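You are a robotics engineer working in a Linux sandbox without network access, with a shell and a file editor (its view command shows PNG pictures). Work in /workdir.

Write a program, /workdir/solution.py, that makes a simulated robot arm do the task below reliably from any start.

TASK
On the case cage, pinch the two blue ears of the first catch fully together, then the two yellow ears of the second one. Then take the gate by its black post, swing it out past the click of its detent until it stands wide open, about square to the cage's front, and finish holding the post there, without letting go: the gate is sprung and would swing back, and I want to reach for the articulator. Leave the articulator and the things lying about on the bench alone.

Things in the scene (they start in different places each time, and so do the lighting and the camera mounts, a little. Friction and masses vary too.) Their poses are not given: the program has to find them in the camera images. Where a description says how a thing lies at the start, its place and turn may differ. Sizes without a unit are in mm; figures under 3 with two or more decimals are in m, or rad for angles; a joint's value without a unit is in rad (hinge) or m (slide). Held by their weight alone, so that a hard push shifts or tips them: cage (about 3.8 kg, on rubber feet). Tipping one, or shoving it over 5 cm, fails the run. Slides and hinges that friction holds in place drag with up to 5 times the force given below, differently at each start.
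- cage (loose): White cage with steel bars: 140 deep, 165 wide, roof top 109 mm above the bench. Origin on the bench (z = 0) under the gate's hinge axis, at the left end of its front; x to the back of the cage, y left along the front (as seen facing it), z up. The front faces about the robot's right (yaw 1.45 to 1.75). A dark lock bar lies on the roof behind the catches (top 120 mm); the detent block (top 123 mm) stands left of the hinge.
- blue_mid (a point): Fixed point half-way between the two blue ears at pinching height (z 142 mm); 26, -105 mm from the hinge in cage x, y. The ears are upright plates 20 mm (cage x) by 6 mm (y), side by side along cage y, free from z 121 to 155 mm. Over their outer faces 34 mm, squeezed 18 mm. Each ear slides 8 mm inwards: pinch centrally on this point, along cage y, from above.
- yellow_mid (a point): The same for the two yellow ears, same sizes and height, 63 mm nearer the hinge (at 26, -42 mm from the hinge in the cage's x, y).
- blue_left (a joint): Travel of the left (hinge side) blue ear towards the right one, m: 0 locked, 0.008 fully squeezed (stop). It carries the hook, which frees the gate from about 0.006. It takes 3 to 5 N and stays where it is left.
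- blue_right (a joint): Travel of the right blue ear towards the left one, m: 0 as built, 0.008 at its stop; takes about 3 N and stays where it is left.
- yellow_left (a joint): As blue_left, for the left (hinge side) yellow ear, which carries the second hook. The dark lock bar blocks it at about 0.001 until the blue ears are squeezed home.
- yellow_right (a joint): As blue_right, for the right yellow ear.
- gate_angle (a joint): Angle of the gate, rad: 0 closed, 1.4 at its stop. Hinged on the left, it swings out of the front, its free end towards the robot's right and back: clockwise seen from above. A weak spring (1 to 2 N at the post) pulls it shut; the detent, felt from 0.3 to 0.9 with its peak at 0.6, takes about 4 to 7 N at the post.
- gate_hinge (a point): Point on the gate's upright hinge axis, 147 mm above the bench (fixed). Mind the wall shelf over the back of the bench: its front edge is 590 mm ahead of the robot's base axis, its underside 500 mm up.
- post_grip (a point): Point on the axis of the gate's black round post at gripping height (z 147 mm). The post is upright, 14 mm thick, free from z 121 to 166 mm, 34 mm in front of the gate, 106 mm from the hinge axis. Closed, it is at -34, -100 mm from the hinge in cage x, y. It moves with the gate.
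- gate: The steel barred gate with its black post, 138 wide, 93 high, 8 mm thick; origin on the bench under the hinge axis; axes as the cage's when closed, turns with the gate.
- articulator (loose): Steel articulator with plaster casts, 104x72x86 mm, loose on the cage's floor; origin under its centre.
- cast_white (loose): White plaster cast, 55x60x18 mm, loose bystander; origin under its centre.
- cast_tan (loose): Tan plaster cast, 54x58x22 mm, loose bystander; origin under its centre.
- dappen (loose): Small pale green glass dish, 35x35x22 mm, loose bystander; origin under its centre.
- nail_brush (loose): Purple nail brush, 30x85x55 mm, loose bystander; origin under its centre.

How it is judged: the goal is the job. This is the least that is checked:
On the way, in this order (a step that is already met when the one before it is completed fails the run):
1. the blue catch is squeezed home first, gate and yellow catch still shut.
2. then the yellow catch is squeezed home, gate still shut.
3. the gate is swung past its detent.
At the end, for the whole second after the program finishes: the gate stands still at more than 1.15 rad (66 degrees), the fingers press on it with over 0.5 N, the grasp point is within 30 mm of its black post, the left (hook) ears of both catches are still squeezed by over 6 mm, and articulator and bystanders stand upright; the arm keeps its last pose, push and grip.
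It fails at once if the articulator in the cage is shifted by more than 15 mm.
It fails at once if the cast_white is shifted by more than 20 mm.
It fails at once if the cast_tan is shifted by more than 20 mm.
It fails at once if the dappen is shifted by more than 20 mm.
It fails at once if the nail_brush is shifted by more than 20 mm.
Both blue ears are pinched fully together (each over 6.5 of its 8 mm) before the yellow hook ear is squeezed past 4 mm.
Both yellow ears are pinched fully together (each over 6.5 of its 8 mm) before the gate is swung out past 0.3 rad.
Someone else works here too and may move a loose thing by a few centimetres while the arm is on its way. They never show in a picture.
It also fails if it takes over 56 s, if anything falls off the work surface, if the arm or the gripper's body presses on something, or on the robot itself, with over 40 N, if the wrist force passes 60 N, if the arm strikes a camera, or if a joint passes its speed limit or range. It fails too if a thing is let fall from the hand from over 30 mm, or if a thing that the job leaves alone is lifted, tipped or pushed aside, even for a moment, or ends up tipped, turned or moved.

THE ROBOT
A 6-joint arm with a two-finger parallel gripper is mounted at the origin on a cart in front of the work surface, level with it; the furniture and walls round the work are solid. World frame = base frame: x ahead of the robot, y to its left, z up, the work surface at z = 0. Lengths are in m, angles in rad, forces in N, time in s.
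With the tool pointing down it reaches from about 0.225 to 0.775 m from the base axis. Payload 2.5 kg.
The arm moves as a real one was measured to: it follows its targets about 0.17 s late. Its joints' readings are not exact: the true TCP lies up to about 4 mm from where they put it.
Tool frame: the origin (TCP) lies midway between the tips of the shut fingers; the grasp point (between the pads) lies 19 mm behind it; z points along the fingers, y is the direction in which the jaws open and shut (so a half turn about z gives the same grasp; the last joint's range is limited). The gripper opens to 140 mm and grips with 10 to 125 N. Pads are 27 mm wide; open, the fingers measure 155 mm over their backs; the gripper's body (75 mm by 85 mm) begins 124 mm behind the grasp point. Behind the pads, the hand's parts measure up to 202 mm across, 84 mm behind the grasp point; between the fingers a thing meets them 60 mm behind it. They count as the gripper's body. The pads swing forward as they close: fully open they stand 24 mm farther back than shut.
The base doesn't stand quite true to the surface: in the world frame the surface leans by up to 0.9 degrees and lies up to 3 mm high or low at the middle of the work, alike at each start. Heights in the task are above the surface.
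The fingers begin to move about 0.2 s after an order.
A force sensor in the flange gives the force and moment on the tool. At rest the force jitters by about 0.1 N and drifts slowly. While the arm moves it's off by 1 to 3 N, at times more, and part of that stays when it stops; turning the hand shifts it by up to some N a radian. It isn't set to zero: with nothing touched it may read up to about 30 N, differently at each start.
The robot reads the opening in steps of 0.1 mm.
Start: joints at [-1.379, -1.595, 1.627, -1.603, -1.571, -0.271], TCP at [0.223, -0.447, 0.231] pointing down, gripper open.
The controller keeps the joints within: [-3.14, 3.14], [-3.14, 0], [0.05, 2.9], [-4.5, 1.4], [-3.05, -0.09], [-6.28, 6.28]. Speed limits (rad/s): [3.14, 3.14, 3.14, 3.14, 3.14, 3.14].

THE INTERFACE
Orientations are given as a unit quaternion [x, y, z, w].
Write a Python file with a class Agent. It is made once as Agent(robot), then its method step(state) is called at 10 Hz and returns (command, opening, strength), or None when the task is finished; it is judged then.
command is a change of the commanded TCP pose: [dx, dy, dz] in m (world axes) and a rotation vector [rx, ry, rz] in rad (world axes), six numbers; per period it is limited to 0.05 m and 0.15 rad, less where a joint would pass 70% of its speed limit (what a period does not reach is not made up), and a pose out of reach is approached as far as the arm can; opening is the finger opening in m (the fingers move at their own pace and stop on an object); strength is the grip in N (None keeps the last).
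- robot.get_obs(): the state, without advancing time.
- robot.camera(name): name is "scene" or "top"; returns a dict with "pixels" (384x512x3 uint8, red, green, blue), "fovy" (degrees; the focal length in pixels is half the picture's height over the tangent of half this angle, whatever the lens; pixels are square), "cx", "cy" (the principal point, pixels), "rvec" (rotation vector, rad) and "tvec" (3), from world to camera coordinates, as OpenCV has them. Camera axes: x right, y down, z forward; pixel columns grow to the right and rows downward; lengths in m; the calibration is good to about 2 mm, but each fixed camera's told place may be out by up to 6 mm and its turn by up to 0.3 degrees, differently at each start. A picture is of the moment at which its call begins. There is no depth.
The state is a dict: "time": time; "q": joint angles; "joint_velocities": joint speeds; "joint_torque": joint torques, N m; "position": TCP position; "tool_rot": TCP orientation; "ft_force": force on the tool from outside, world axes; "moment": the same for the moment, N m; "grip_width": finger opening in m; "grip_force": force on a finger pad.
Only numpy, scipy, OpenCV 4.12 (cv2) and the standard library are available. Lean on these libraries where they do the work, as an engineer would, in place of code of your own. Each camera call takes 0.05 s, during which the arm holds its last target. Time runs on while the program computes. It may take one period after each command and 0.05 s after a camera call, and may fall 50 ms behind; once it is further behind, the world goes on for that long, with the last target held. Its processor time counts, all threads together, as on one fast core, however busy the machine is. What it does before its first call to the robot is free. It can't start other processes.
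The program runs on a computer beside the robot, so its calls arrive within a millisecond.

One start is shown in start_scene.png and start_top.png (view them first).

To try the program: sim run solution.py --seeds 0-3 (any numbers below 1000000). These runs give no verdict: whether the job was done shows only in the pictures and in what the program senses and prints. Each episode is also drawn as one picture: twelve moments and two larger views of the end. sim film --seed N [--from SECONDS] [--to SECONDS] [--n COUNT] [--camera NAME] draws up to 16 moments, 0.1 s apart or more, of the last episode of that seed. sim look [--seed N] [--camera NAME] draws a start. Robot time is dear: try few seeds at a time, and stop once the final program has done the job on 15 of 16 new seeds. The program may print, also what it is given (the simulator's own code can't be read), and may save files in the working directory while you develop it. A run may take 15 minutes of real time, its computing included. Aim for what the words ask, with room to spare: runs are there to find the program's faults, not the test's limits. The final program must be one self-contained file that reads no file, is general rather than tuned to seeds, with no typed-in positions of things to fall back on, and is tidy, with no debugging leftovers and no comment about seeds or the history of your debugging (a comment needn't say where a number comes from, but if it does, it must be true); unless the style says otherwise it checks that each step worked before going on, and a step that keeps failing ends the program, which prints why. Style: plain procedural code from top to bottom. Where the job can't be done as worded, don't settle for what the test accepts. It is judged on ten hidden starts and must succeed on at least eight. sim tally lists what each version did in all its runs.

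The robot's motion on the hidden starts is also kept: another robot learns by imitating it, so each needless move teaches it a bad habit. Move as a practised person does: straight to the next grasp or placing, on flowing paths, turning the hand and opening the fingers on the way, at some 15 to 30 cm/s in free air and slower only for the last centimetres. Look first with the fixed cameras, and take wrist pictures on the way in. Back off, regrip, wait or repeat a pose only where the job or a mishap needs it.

View /workdir/start_scene.png

View /workdir/start_top.png

```bash
cd /workdir; ls -la; sim --help; sim run --help; sim look --help; sim film --help; nproc; python3 -V
```

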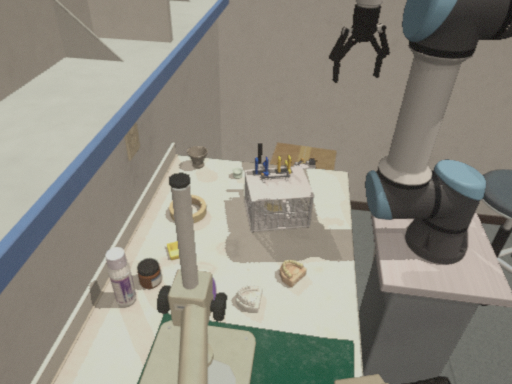

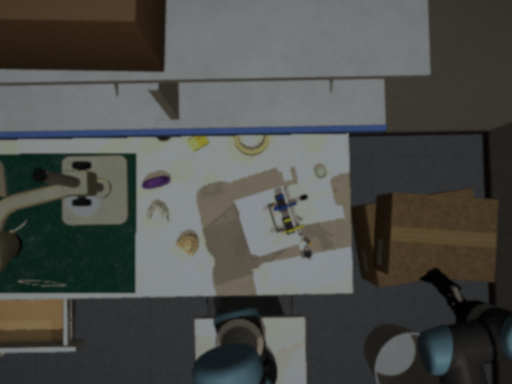

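```text
total 524
drwxr-xr-x  3 agent agent   4096 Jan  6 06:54 .
drwxr-xr-x 23 root  root    4096 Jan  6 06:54 ..
drwxr-xr-x  2 agent agent   4096 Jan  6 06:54 pics
-rw-r--r--  1 agent agent 276066 Jan  1  1970 start_scene.png
-rw-r--r--  1 agent agent 243526 Jan  1  1970 start_top.png
usage: sim [-h] {run,look,film,tally} ...

positional arguments:
  {run,look,film,tally}

options:
  -h, --help            show this help message and exit
usage: sim run [-h] [--seeds SEEDS] [--film] program

positional arguments:
  program

options:
  -h, --help     show this help message and exit
  --seeds SEEDS
  --film
usage: sim look [-h] [--seed SEED] [--camera CAMERA]

options:
  -h, --help       show this help message and exit
  --seed SEED
  --camera CAMERA
usage: sim film [-h] [--seed SEED] [--from START] [--to STOP] [--n N]
                [--camera CAMERA]

options:
  -h, --help       show this help message and exit
  --seed SEED
  --from START
  --to STOP
  --n N
  --camera CAMERA
4
Python 3.13.15
```

```bash
cd /workdir; mkdir -p dev data; cat > dev/grab.py <<'E'
import numpy as np, pickle, time, os
class Agent:
    def __init__(s, robot):
        s.r=robot
    def step(s, st):
        d={n:s.r.camera(n) for n in ("scene","top")}
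        d['top2']=s.r.camera('top'); d['scene2']=s.r.camera('scene')
        d['st']=st
        k=len(os.listdir('/workdir/data'))
        pickle.dump(d,open(f'/workdir/data/g{time.time_ns()}.pkl','wb'))
        print(st)
        for n in ("scene","top"): print({k:v for k,v in d[n].items() if k!='pixels'})
        return None
E
time sim run dev/grab.py --seeds 0-3; ls data pics
```

```text
seed 0: ran (1.5 s)
  peaks (forces smoothed over 0.04 s; joint_speed as a share of its limit): {'wrist_N': 0.04, 'joint_speed': 0.0}
  printed:
    {'time': 0.0, 'q': array([-1.379304, -1.5945  ,  1.6272  , -1.6035  , -1.5708  , -0.271308]), 'joint_velocities': array([ 1.17881817e-04,  1.58739718e-04, -1.45316730e-03, -3.11107585e-04,
           -5.11798781e-04,  6.17563116e-05]), 'joint_torque': array([ 2.56787464e-01, -2.26401449e+01, -2.37013697e+01, -2.68139787e+00,
            3.15084593e-03,  1.60578099e-02]), 'position': array([ 0.2232321 , -0.4474102 ,  0.23119886]), 'tool_rot': array([ 8.50428011e-01, -5.26091436e-01, -1.03627037e-07,  2.59528020e-06]), 'ft_force': array([ 3.23529288,  5.62669748, -9.38698347]), 'moment': array([ 0.17585634, -0.02393972,  0.04755184]), 'grip_force': 0.0, 'grip_width': 0.14003000000000002}
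    {'fovy': 49.97255103503479, 'cx': 252.13428573280305, 'cy': 186.73683219312235, 'rvec': array([ 0.11948305, -2.75808395,  1.39560417]), 'tvec': array([0.47209912, 0.12498031, 1.09359691])}
    {'fovy': 42.31156621322395, 'cx': 247.98807626479535, 'cy': 195.74975442261936, 'rvec': array([ 2.2005505 , -2.19443601,  0.05802518]), 'tvec': array([0.00266463, 0.51390376, 1.40121555])}
seed 1: ran (1.5 s)
  peaks (forces smoothed over 0.04 s; joint_speed as a share of its limit): {'wrist_N': 0.04, 'joint_speed': 0.0}
  printed:
    {'time': 0.0, 'q': array([-1.379304, -1.5945  ,  1.6272  , -1.6035  , -1.5708  , -0.271296]), 'joint_velocities': array([-4.22437337e-04,  5.39627038e-04, -1.33792654e-03, -1.84373132e-05,
            9.91740767e-04,  7.43515002e-04]), 'joint_torque': array([  0.265468  , -22.69263603, -23.68155775,  -2.67545319,
             0.04738491,   0.03732274]), 'position': array([ 0.2232321 , -0.4474102 ,  0.23119886]), 'tool_rot': array([ 8.50424854e-01, -5.26096538e-01, -1.03611465e-07,  2.59528082e-06]), 'ft_force': array([ 0.67448199, -5.78585158, -2.43194005]), 'moment': array([ 0.02252633,  0.01158795, -0.00078994]), 'grip_force': 0.0, 'grip_width': 0.14003000000000002}
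    {'fovy': 49.97255103503479, 'cx': 252.13428573280305, 'cy': 186.73683219312235, 'rvec': array([ 0.19529494, -2.7557476 ,  1.37569716]), 'tvec': array([0.51697183, 0.12428431, 1.09538502])}
    {'fovy': 42.31156621322395, 'cx': 247.98807626479535, 'cy': 195.74975442261936, 'rvec': array([ 2.19114177, -2.23350664,  0.03667908]), 'tvec': array([-0.00477895,  0.47906711,  1.40889202])}
seed 2: ran (1.5 s)
  peaks (forces smoothed over 0.04 s; joint_speed as a share of its limit): {'wrist_N': 0.04, 'joint_speed': 0.0}
  printed:
    {'time': 0.0, 'q': array([-1.379292, -1.5945  ,  1.6272  , -1.6035  , -1.5708  , -0.271296]), 'joint_velocities': array([-5.19873930e-04,  5.17940006e-05, -1.73837198e-04,  2.95993006e-04,
            6.13142768e-04, -5.12771338e-04]), 'joint_torque': array([ 2.56931266e-01, -2.27279211e+01, -2.37029341e+01, -2.68219587e+00,
            6.78305574e-03, -2.87885755e-02]), 'position': array([ 0.22323747, -0.44740752,  0.23119886]), 'tool_rot': array([ 8.50428011e-01, -5.26091436e-01, -1.03595894e-07,  2.59528144e-06]), 'ft_force': array([-0.24718302, -1.8580106 , -8.16789626]), 'moment': array([ 0.05946673, -0.11688595,  0.02652072]), 'grip_force': 0.0, 'grip_width': 0.14003000000000002}
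    {'fovy': 49.97255103503479, 'cx': 252.13428573280305, 'cy': 186.73683219312235, 'rvec': array([ 0.18870905, -2.76464328,  1.38043419]), 'tvec': array([0.48210037, 0.13821619, 1.09176443])}
    {'fovy': 42.31156621322395, 'cx': 247.98807626479535, 'cy': 195.74975442261936, 'rvec': array([ 2.16363996, -2.22850073,  0.04982182]), 'tvec': array([0.0066445, 0.4980137, 1.4276218])}
seed 3: ran (1.5 s)
  peaks (forces smoothed over 0.04 s; joint_speed as a share of its limit): {'wrist_N': 0.04, 'joint_speed': 0.0}
  printed:
    {'time': 0.0, 'q': array([-1.379304, -1.5945  ,  1.6272  , -1.6035  , -1.5708  , -0.271296]), 'joint_velocities': array([-6.48549721e-04,  7.92283663e-04, -5.85198759e-04,  4.51527959e-04,
           -1.46536072e-05, -3.29283879e-04]), 'joint_torque': array([ 2.23427944e-01, -2.27872037e+01, -2.37119522e+01, -2.63728675e+00,
            2.56725271e-02, -5.69445483e-03]), 'position': array([ 0.2232321 , -0.4474102 ,  0.23119886]), 'tool_rot': array([ 8.50424854e-01, -5.26096538e-01, -1.03611465e-07,  2.59528082e-06]), 'ft_force': array([2.78405881, 0.27309826, 0.81528253]), 'moment': array([-0.01262893, -0.03572171,  0.03015732]), 'grip_force': 0.0, 'grip_width': 0.14003000000000002}
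    {'fovy': 49.97255103503479, 'cx': 252.13428573280305, 'cy': 186.73683219312235, 'rvec': array([ 0.20543448, -2.76822905,  1.39200065]), 'tvec': array([0.48669755, 0.14748702, 1.10389639])}
    {'fovy': 42.31156621322395, 'cx': 247.98807626479535, 'cy': 195.74975442261936, 'rvec': array([ 2.19014741, -2.21784468,  0.0351964 ]), 'tvec': array([-0.00286068,  0.49258903,  1.42886538])}
4 run
data:
g1799218483013431619.pkl
g1799218483456618326.pkl
g1799218483469606075.pkl
g1799218483633745813.pkl

pics:

real	0m10.339s
user	0m0.024s
sys	0m0.010s
```

```bash
cd /workdir; cat > dev/view.py <<'E'
import numpy as np, pickle, glob, cv2,sys
def K(c):
    f=192/np.tan(np.radians(c['fovy'])/2); return np.array([[f,0,c['cx']],[0,f,c['cy']],[0,0,1]])
def proj(c,P): return cv2.projectPoints(np.array(P,float).reshape(-1,3),c['rvec'],c['tvec'],K(c),None)[0].reshape(-1,2)
if __name__=='__main__':
  rows=[]
  for f in sorted(glob.glob('data/g*.pkl'))[:4]:
    d=pickle.load(open(f,'rb')); r=[]
    for n in ('scene','top'):
        c=d[n]; R=cv2.Rodrigues(c['rvec'])[0]; print(n,-R.T@c['tvec'], K(c)[0,0])
        u,v=proj(c,[0.42,-0.1,0.12])[0].astype(int)
        im=c['pixels'][v-60:v+60,u-60:u+60,::-1]
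        r.append(cv2.resize(im,None,fx=4,fy=4,interpolation=cv2.INTER_CUBIC))
    rows.append(np.vstack(r))
  cv2.imwrite('v.png',np.hstack(rows))
E
python3 dev/view.py
```

View /workdir/v.png

```text
scene [0.39596441 0.85766273 0.76474897] 412.0029615730615
top [ 0.44476015 -0.01060997  1.44443215] 496.1408657462052
scene [0.39094678 0.84626824 0.75195913] 412.0029615730615
top [0.44326654 0.00800372 1.42511751] 496.1408657462052
scene [0.4071439  0.86465676 0.75443842] 412.0029615730615
top [ 0.44299755 -0.00269328  1.42065153] 496.1408657462052
scene [0.3863689  0.84598059 0.76059842] 412.0029615730615
top [ 0.42956199 -0.01017647  1.44966849] 496.1408657462052
```

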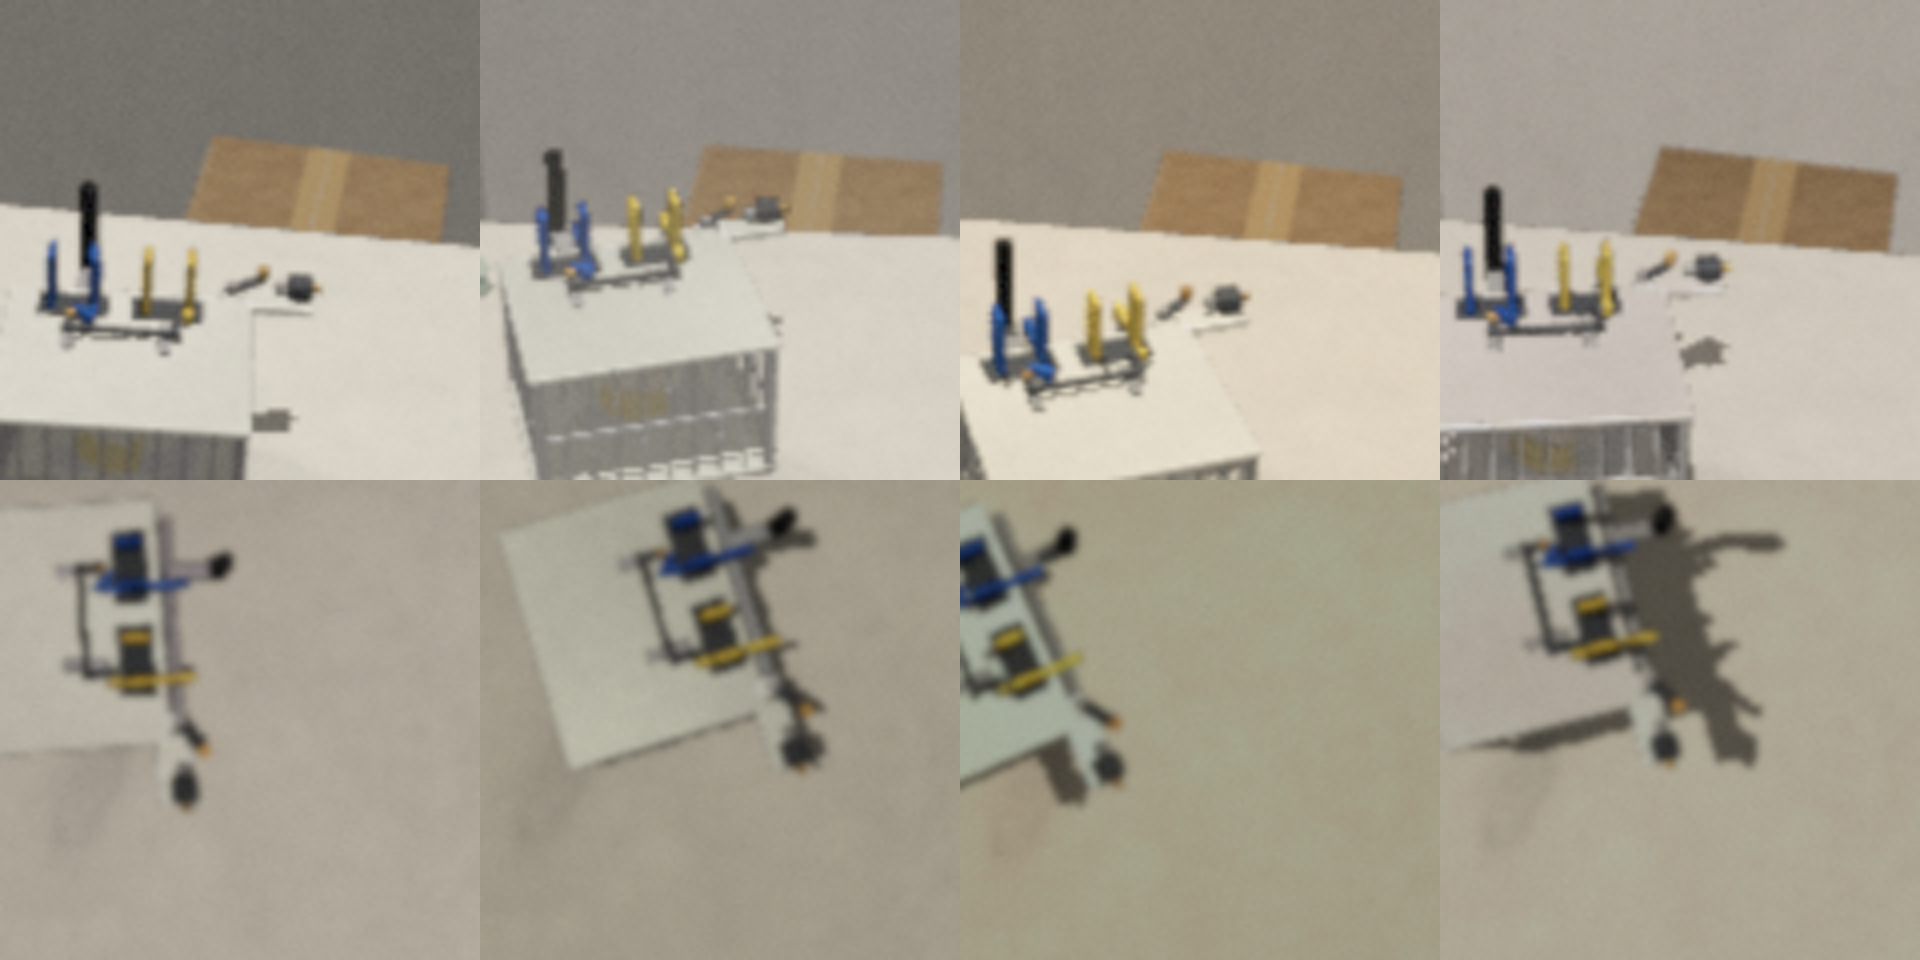

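```bash
cd /workdir; sed -i '/print/d' dev/grab.py; sim run dev/grab.py --seeds 4-15 | grep -v peaks; sim film --seed 4 --n 2; sim look --seed 4; ls pics .
```

```text
seed 4: ran (1.5 s)
seed 5: ran (1.5 s)
seed 6: ran (1.5 s)
seed 7: ran (1.5 s)
seed 8: ran (1.5 s)
seed 9: ran (1.5 s)
seed 10: ran (1.5 s)
seed 11: ran (1.5 s)
seed 12: ran (1.5 s)
seed 13: ran (1.5 s)
seed 14: ran (1.5 s)
seed 15: ran (1.5 s)
12 run
picture: /workdir/pics/part_0_4.png
picture: /workdir/pics/look_1.png
.:
data
dev
pics
start_scene.png
start_top.png
v.png

pics:
look_1.png
part_0_4.png
```

```bash
cd /workdir; cat > dev/view2.py <<'E'
import sys; sys.path.insert(0,'dev')
from view import *
def cen(c,n):
    p=c['pixels'].astype(int); b=(p[...,2]-np.maximum(p[...,0],p[...,1])>25)
    u,v=proj(c,[0.45,-0.05,0.13])[0].astype(int); m=np.zeros_like(b); m[v-45:v+45,u-45:u+45]=1
    y,x=np.nonzero(b&m); return int(np.median(x)),int(np.median(y))
for n in ('scene','top'):
  r=[]
  for f in sorted(glob.glob('data/g*.pkl'))[:16]:
    d=pickle.load(open(f,'rb')); c=d[n]; u,v=cen(c,n)
    if n=='scene': u+=15
    else: v+=15
    im=c['pixels'][v-45:v+45,u-45:u+45,::-1]
    r.append(cv2.resize(im,None,fx=5,fy=5,interpolation=cv2.INTER_CUBIC))
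  cv2.imwrite(f'v_{n}.png',np.vstack([np.hstack(r[i:i+4]) for i in range(0,16,4)]))
E
python3 dev/view2.py
```

View /workdir/v_scene.png

View /workdir/v_top.png

View /workdir/pics/part_0_4.png

View /workdir/pics/look_1.png

```text
numpy/_core/fromnumeric.py:3860: RuntimeWarning: Mean of empty slice.
  return _methods._mean(a, axis=axis, dtype=dtype,
numpy/_core/_methods.py:144: RuntimeWarning: invalid value encountered in scalar divide
  ret = ret.dtype.type(ret / rcount)
Traceback (most recent call last):
  File "/workdir/dev/view2.py", line 10, in <module>
    d=pickle.load(open(f,'rb')); c=d[n]; u,v=cen(c,n)
                                             ~~~^^^^^
  File "/workdir/dev/view2.py", line 6, in cen
    y,x=np.nonzero(b&m); return int(np.median(x)),int(np.median(y))
                                ~~~^^^^^^^^^^^^^^
ValueError: cannot convert float NaN to integer
```

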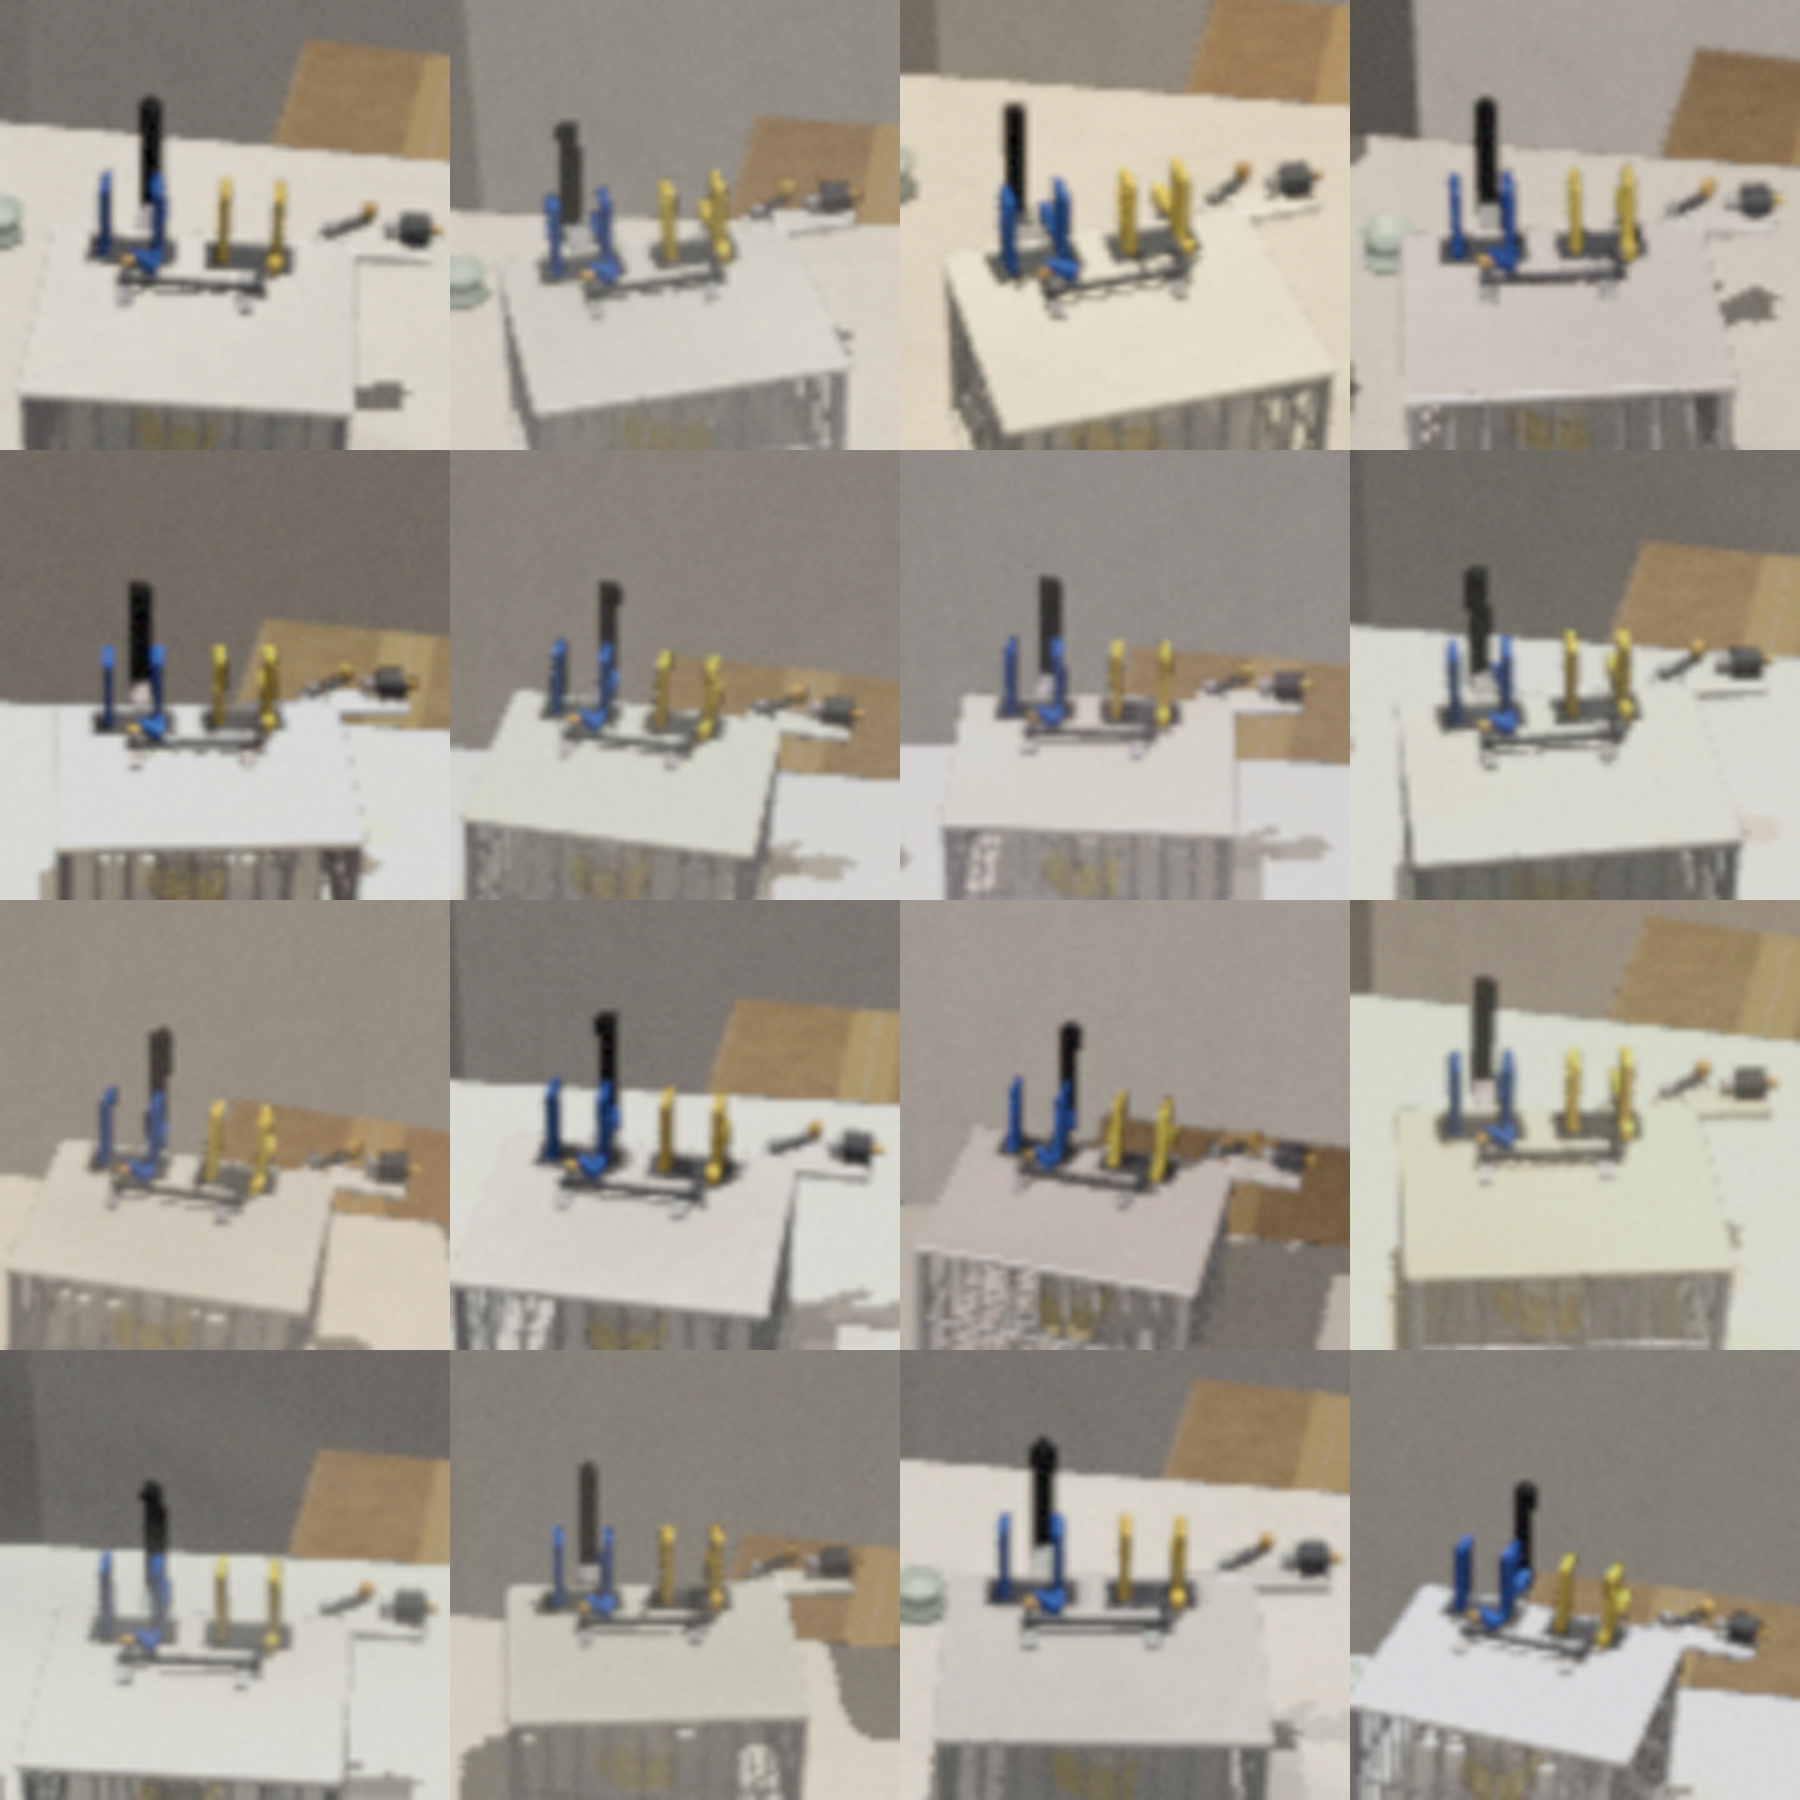

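```text
The path /workdir/v_top.png does not exist. Please provide a valid path.
```

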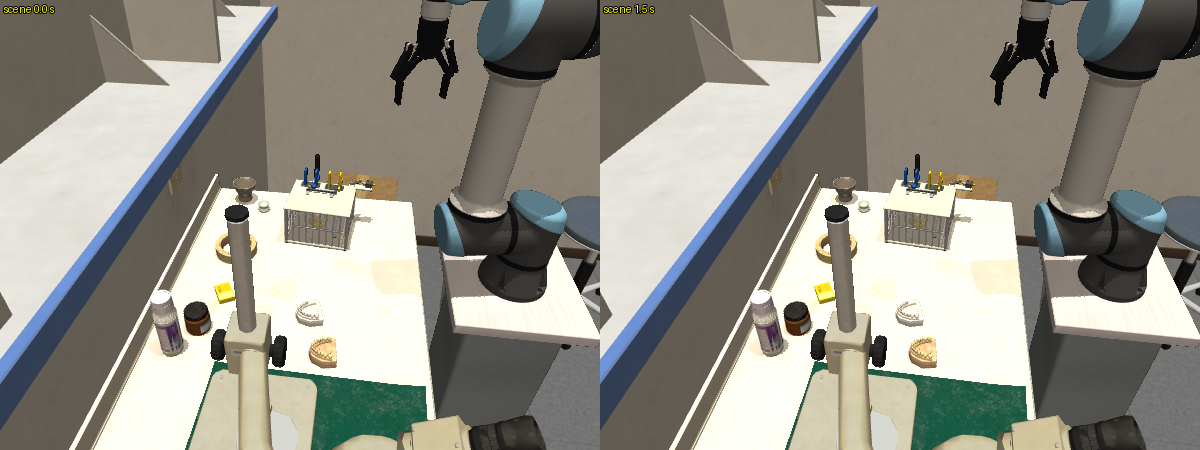

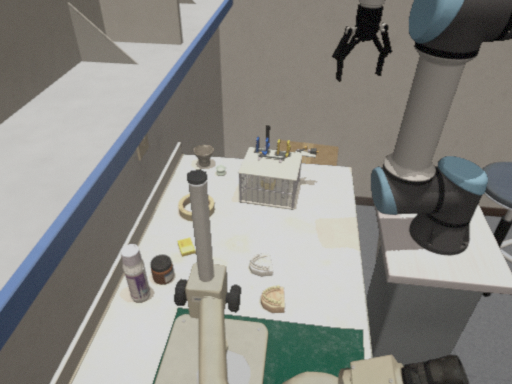

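```bash
cd /workdir; sed -i 's/>25)/>14)/; s/m\[v-45:v+45,u-45:u+45\]/m[v-30:v+45,u-65:u+65]/' dev/view2.py; python3 dev/view2.py
```

View /workdir/v_top.png

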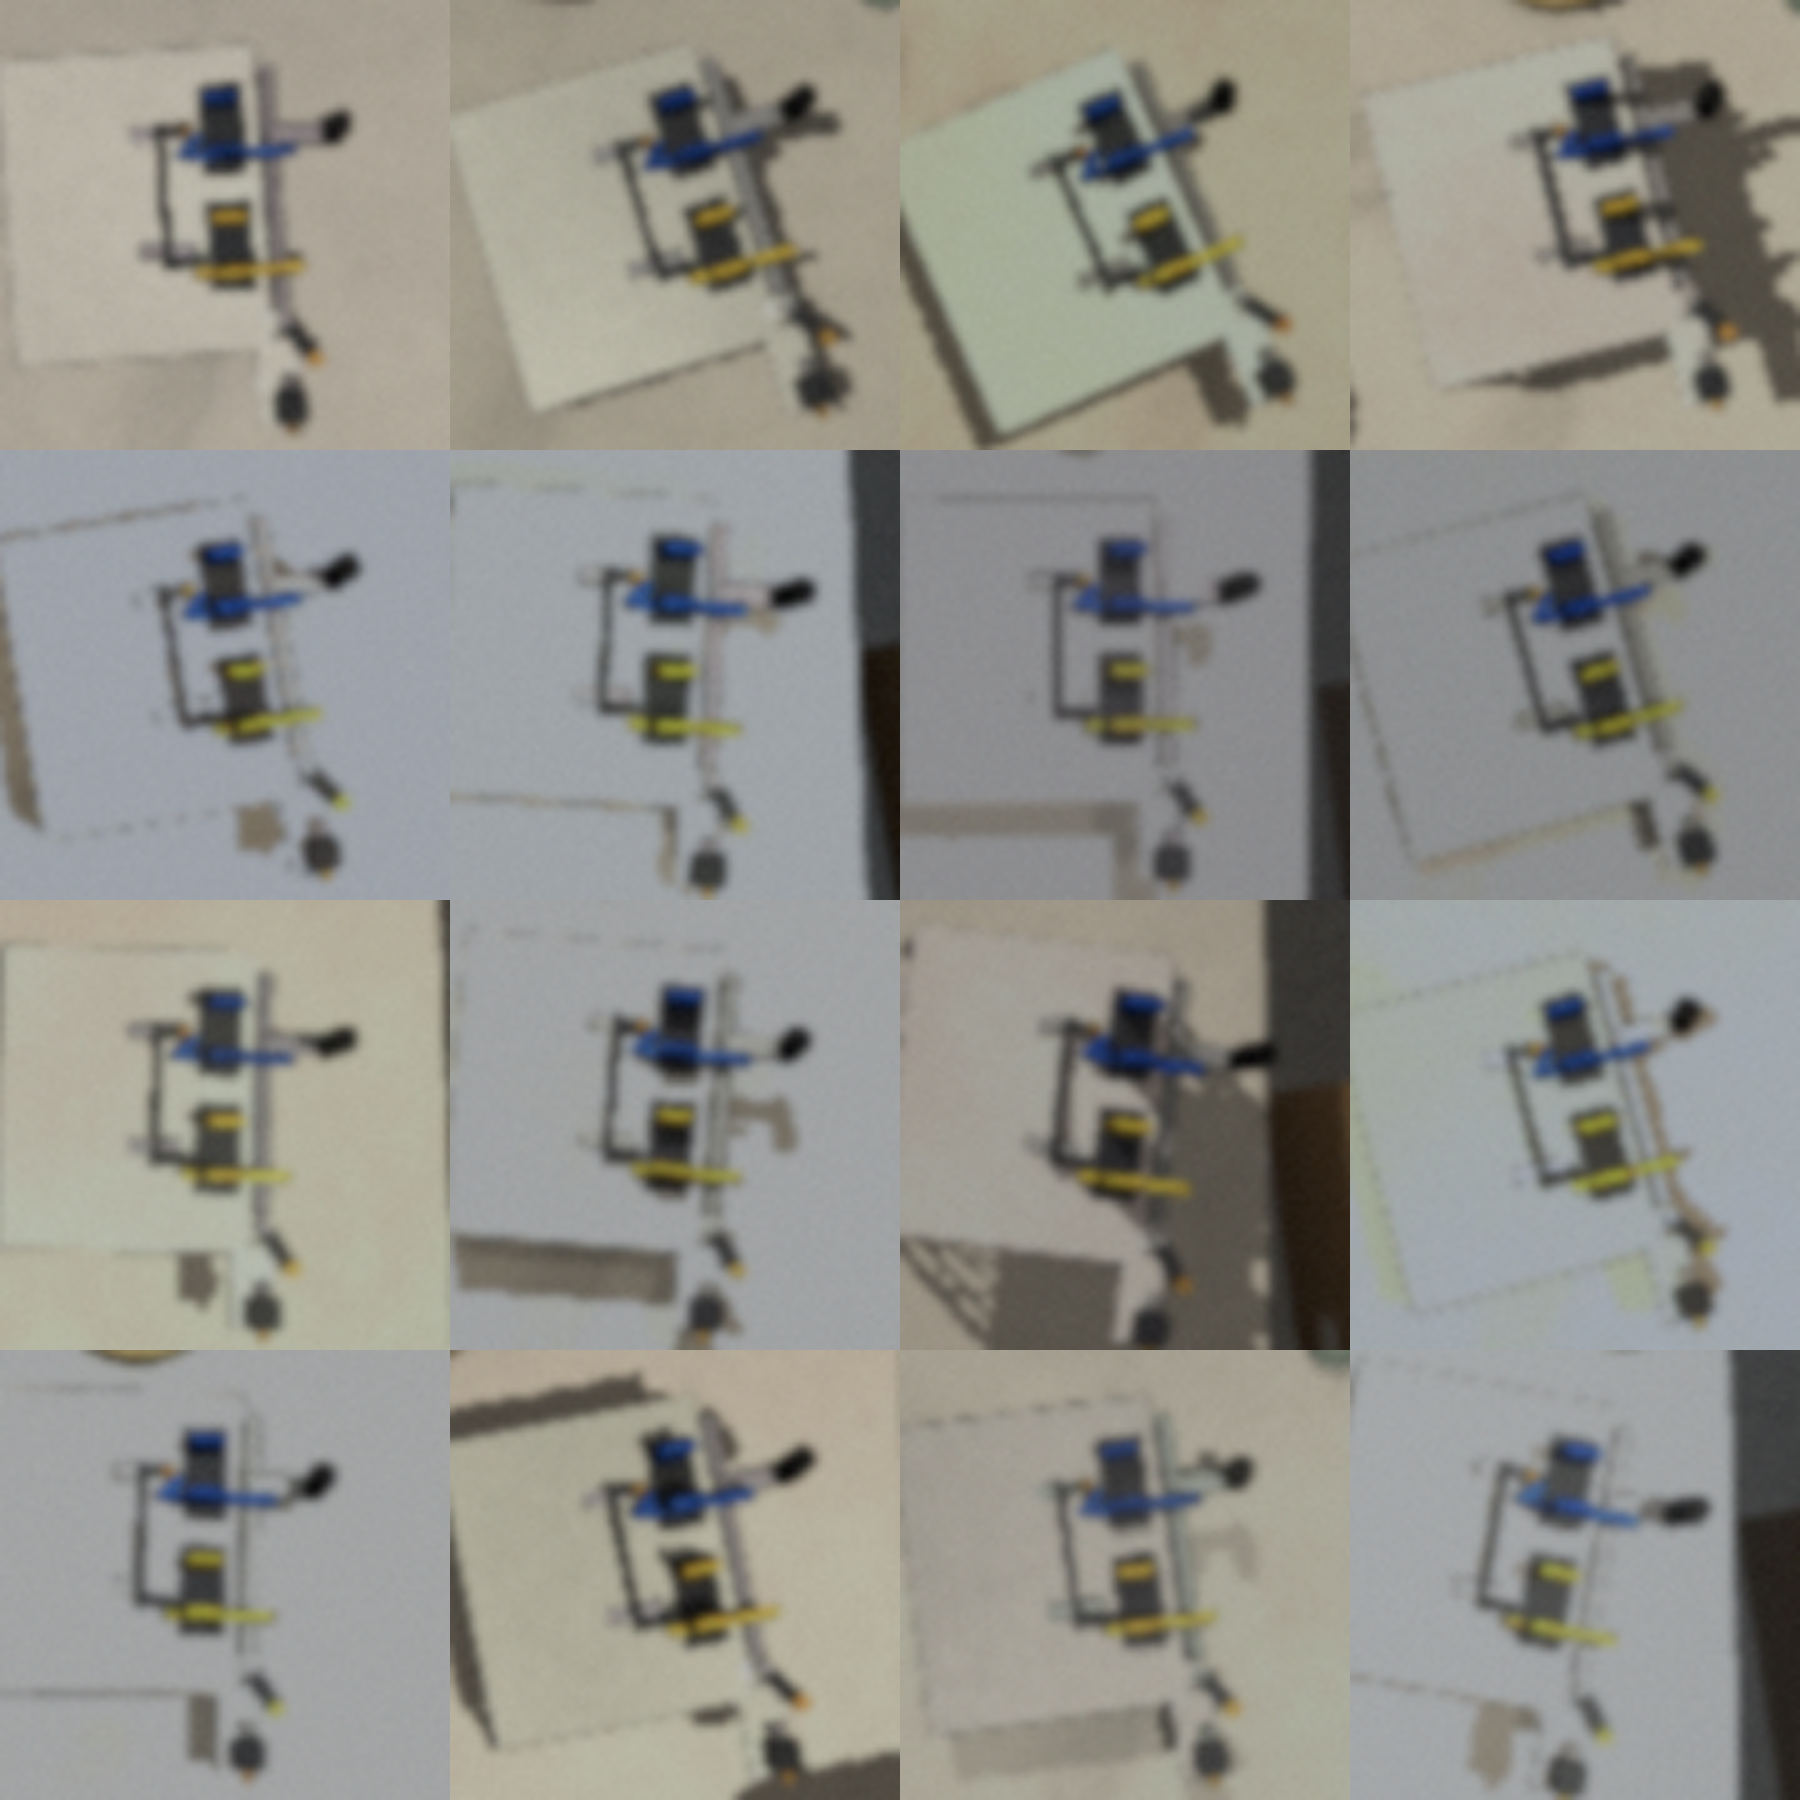

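```bash
cd /workdir; cat > dev/fit0.py <<'E'
import sys; sys.path.insert(0,'dev')
from view import *
from scipy import ndimage, optimize
def box(x0,x1,y0,y1,z0,z1,s=3.):
    ax=[np.linspace(a,b,2*max(1,round((b-a)/s))+1)[1::2] for a,b in((x0,x1),(y0,y1),(z0,z1))]
    return np.stack(np.meshgrid(*ax),-1).reshape(-1,3)/1000
def W(p,P):
    c,s=np.cos(p[2]),np.sin(p[2]); return P@np.array([[c,s,0],[-s,c,0],[0,0,1]])+[p[0],p[1],0]
B=np.vstack([box(16,36,-122,-116,150,155),box(16,36,-94,-88,150,155)]); Y=B+[0,.063,0]
D=box(-39,-29,-105,-95,121,166)
def maps(c):
    p=c['pixels'].astype(np.float32); r,g,b=p[...,0],p[...,1],p[...,2]
    return [cv2.GaussianBlur(m,(0,0),.7)-cv2.GaussianBlur(m,(0,0),4) for m in (b-(r+g)/2,(r+g)/2-b,-(r+g+b)/9)]
acc=0;out=[]
for f in sorted(glob.glob('data/g*.pkl'))[:16]:
    d=pickle.load(open(f,'rb')); c=d['top']; M=maps(c)
    def sc(p): return -sum(ndimage.map_coordinates(m,proj(c,W(p,P))[:,::-1].T,order=1).mean() for m,P in zip(M,(B,Y,D)))
    G=np.array([(x,y,a) for x in np.arange(.28,.44,.004) for y in np.arange(-.22,.05,.004) for a in np.arange(1.45,1.9,.1)])
    S=0
    for m,P in zip(M,(B,Y,D)):
        for q in P[::len(P)//4]:
            w=np.c_[G[:,0]+np.cos(G[:,2])*q[0]-np.sin(G[:,2])*q[1],G[:,1]+np.sin(G[:,2])*q[0]+np.cos(G[:,2])*q[1],np.full(len(G),q[2])]
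            S=S+ndimage.map_coordinates(m,proj(c,w)[:,::-1].T,order=1)
    p=G[S.argmax()]
    r=optimize.minimize(sc,p,method='Nelder-Mead',options=dict(initial_simplex=p+np.vstack([[0,0,0],np.diag([.003,.003,.03])]),xatol=1e-4))
    p=r.x; print(p.round(4),r.fun); out.append(p)
    X,Yy=np.meshgrid(np.arange(-60,100,.2),np.arange(70,-170,-.2))
    uv=proj(c,W(p,np.c_[X.ravel(),Yy.ravel(),np.full(X.size,118)]/1000)).reshape(*X.shape,2).astype(np.float32)
    im=cv2.remap(c['pixels'],uv[...,0],uv[...,1],cv2.INTER_CUBIC).astype(float); acc=acc+im/np.median(im,(0,1))*200
im=np.clip(acc/16,0,255).astype(np.uint8)[...,::-1].copy()
for x in range(-60,100,10):
    cv2.line(im,((x+60)*5,0),((x+60)*5,1200),(0,160,0),1); cv2.putText(im,str(x),((x+60)*5+2,12),0,.4,(0,0,255))
for y in range(70,-170,-10):
    cv2.line(im,(0,(70-y)*5),(800,(70-y)*5),(0,160,0),1); cv2.putText(im,str(y),(2,(70-y)*5-2),0,.4,(0,0,255))
cv2.imwrite('v.png',im); np.save('dev/p0.npy',out)
E
python3 dev/fit0.py
```

View /workdir/v.png

```text
[ 0.4219 -0.0565  1.6255] -87.23097229003906
[ 0.4448 -0.1311  1.8566] -86.56908416748047
[ 0.4351 -0.0195  1.9678] -91.40530395507812
[ 0.4311 -0.1154  1.8397] -34.967803955078125
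[ 0.4151 -0.1549  1.7129] -98.29710388183594
[ 0.389  -0.1928  1.4743] -97.80449676513672
[ 0.4062 -0.2068  1.5967] -73.1513900756836
[ 0.4227 -0.1001  1.8154] -88.04491424560547
[ 0.3913 -0.1726  1.5215] -88.00822448730469
[ 0.4239 -0.0697  1.4881] -91.97885131835938
[ 0.3686 -0.2187  1.4548] -83.1810073852539
[ 0.4109 -0.0669  1.7886] -98.640869140625
[ 0.4403 -0.0745  1.5664] -97.07881164550781
[ 0.4385 -0.192   1.7502] -98.17826080322266
[ 0.4229 -0.0442  1.6772] -80.5289077758789
[ 0.3628 -0.1926  1.3751] -87.10519409179688
```

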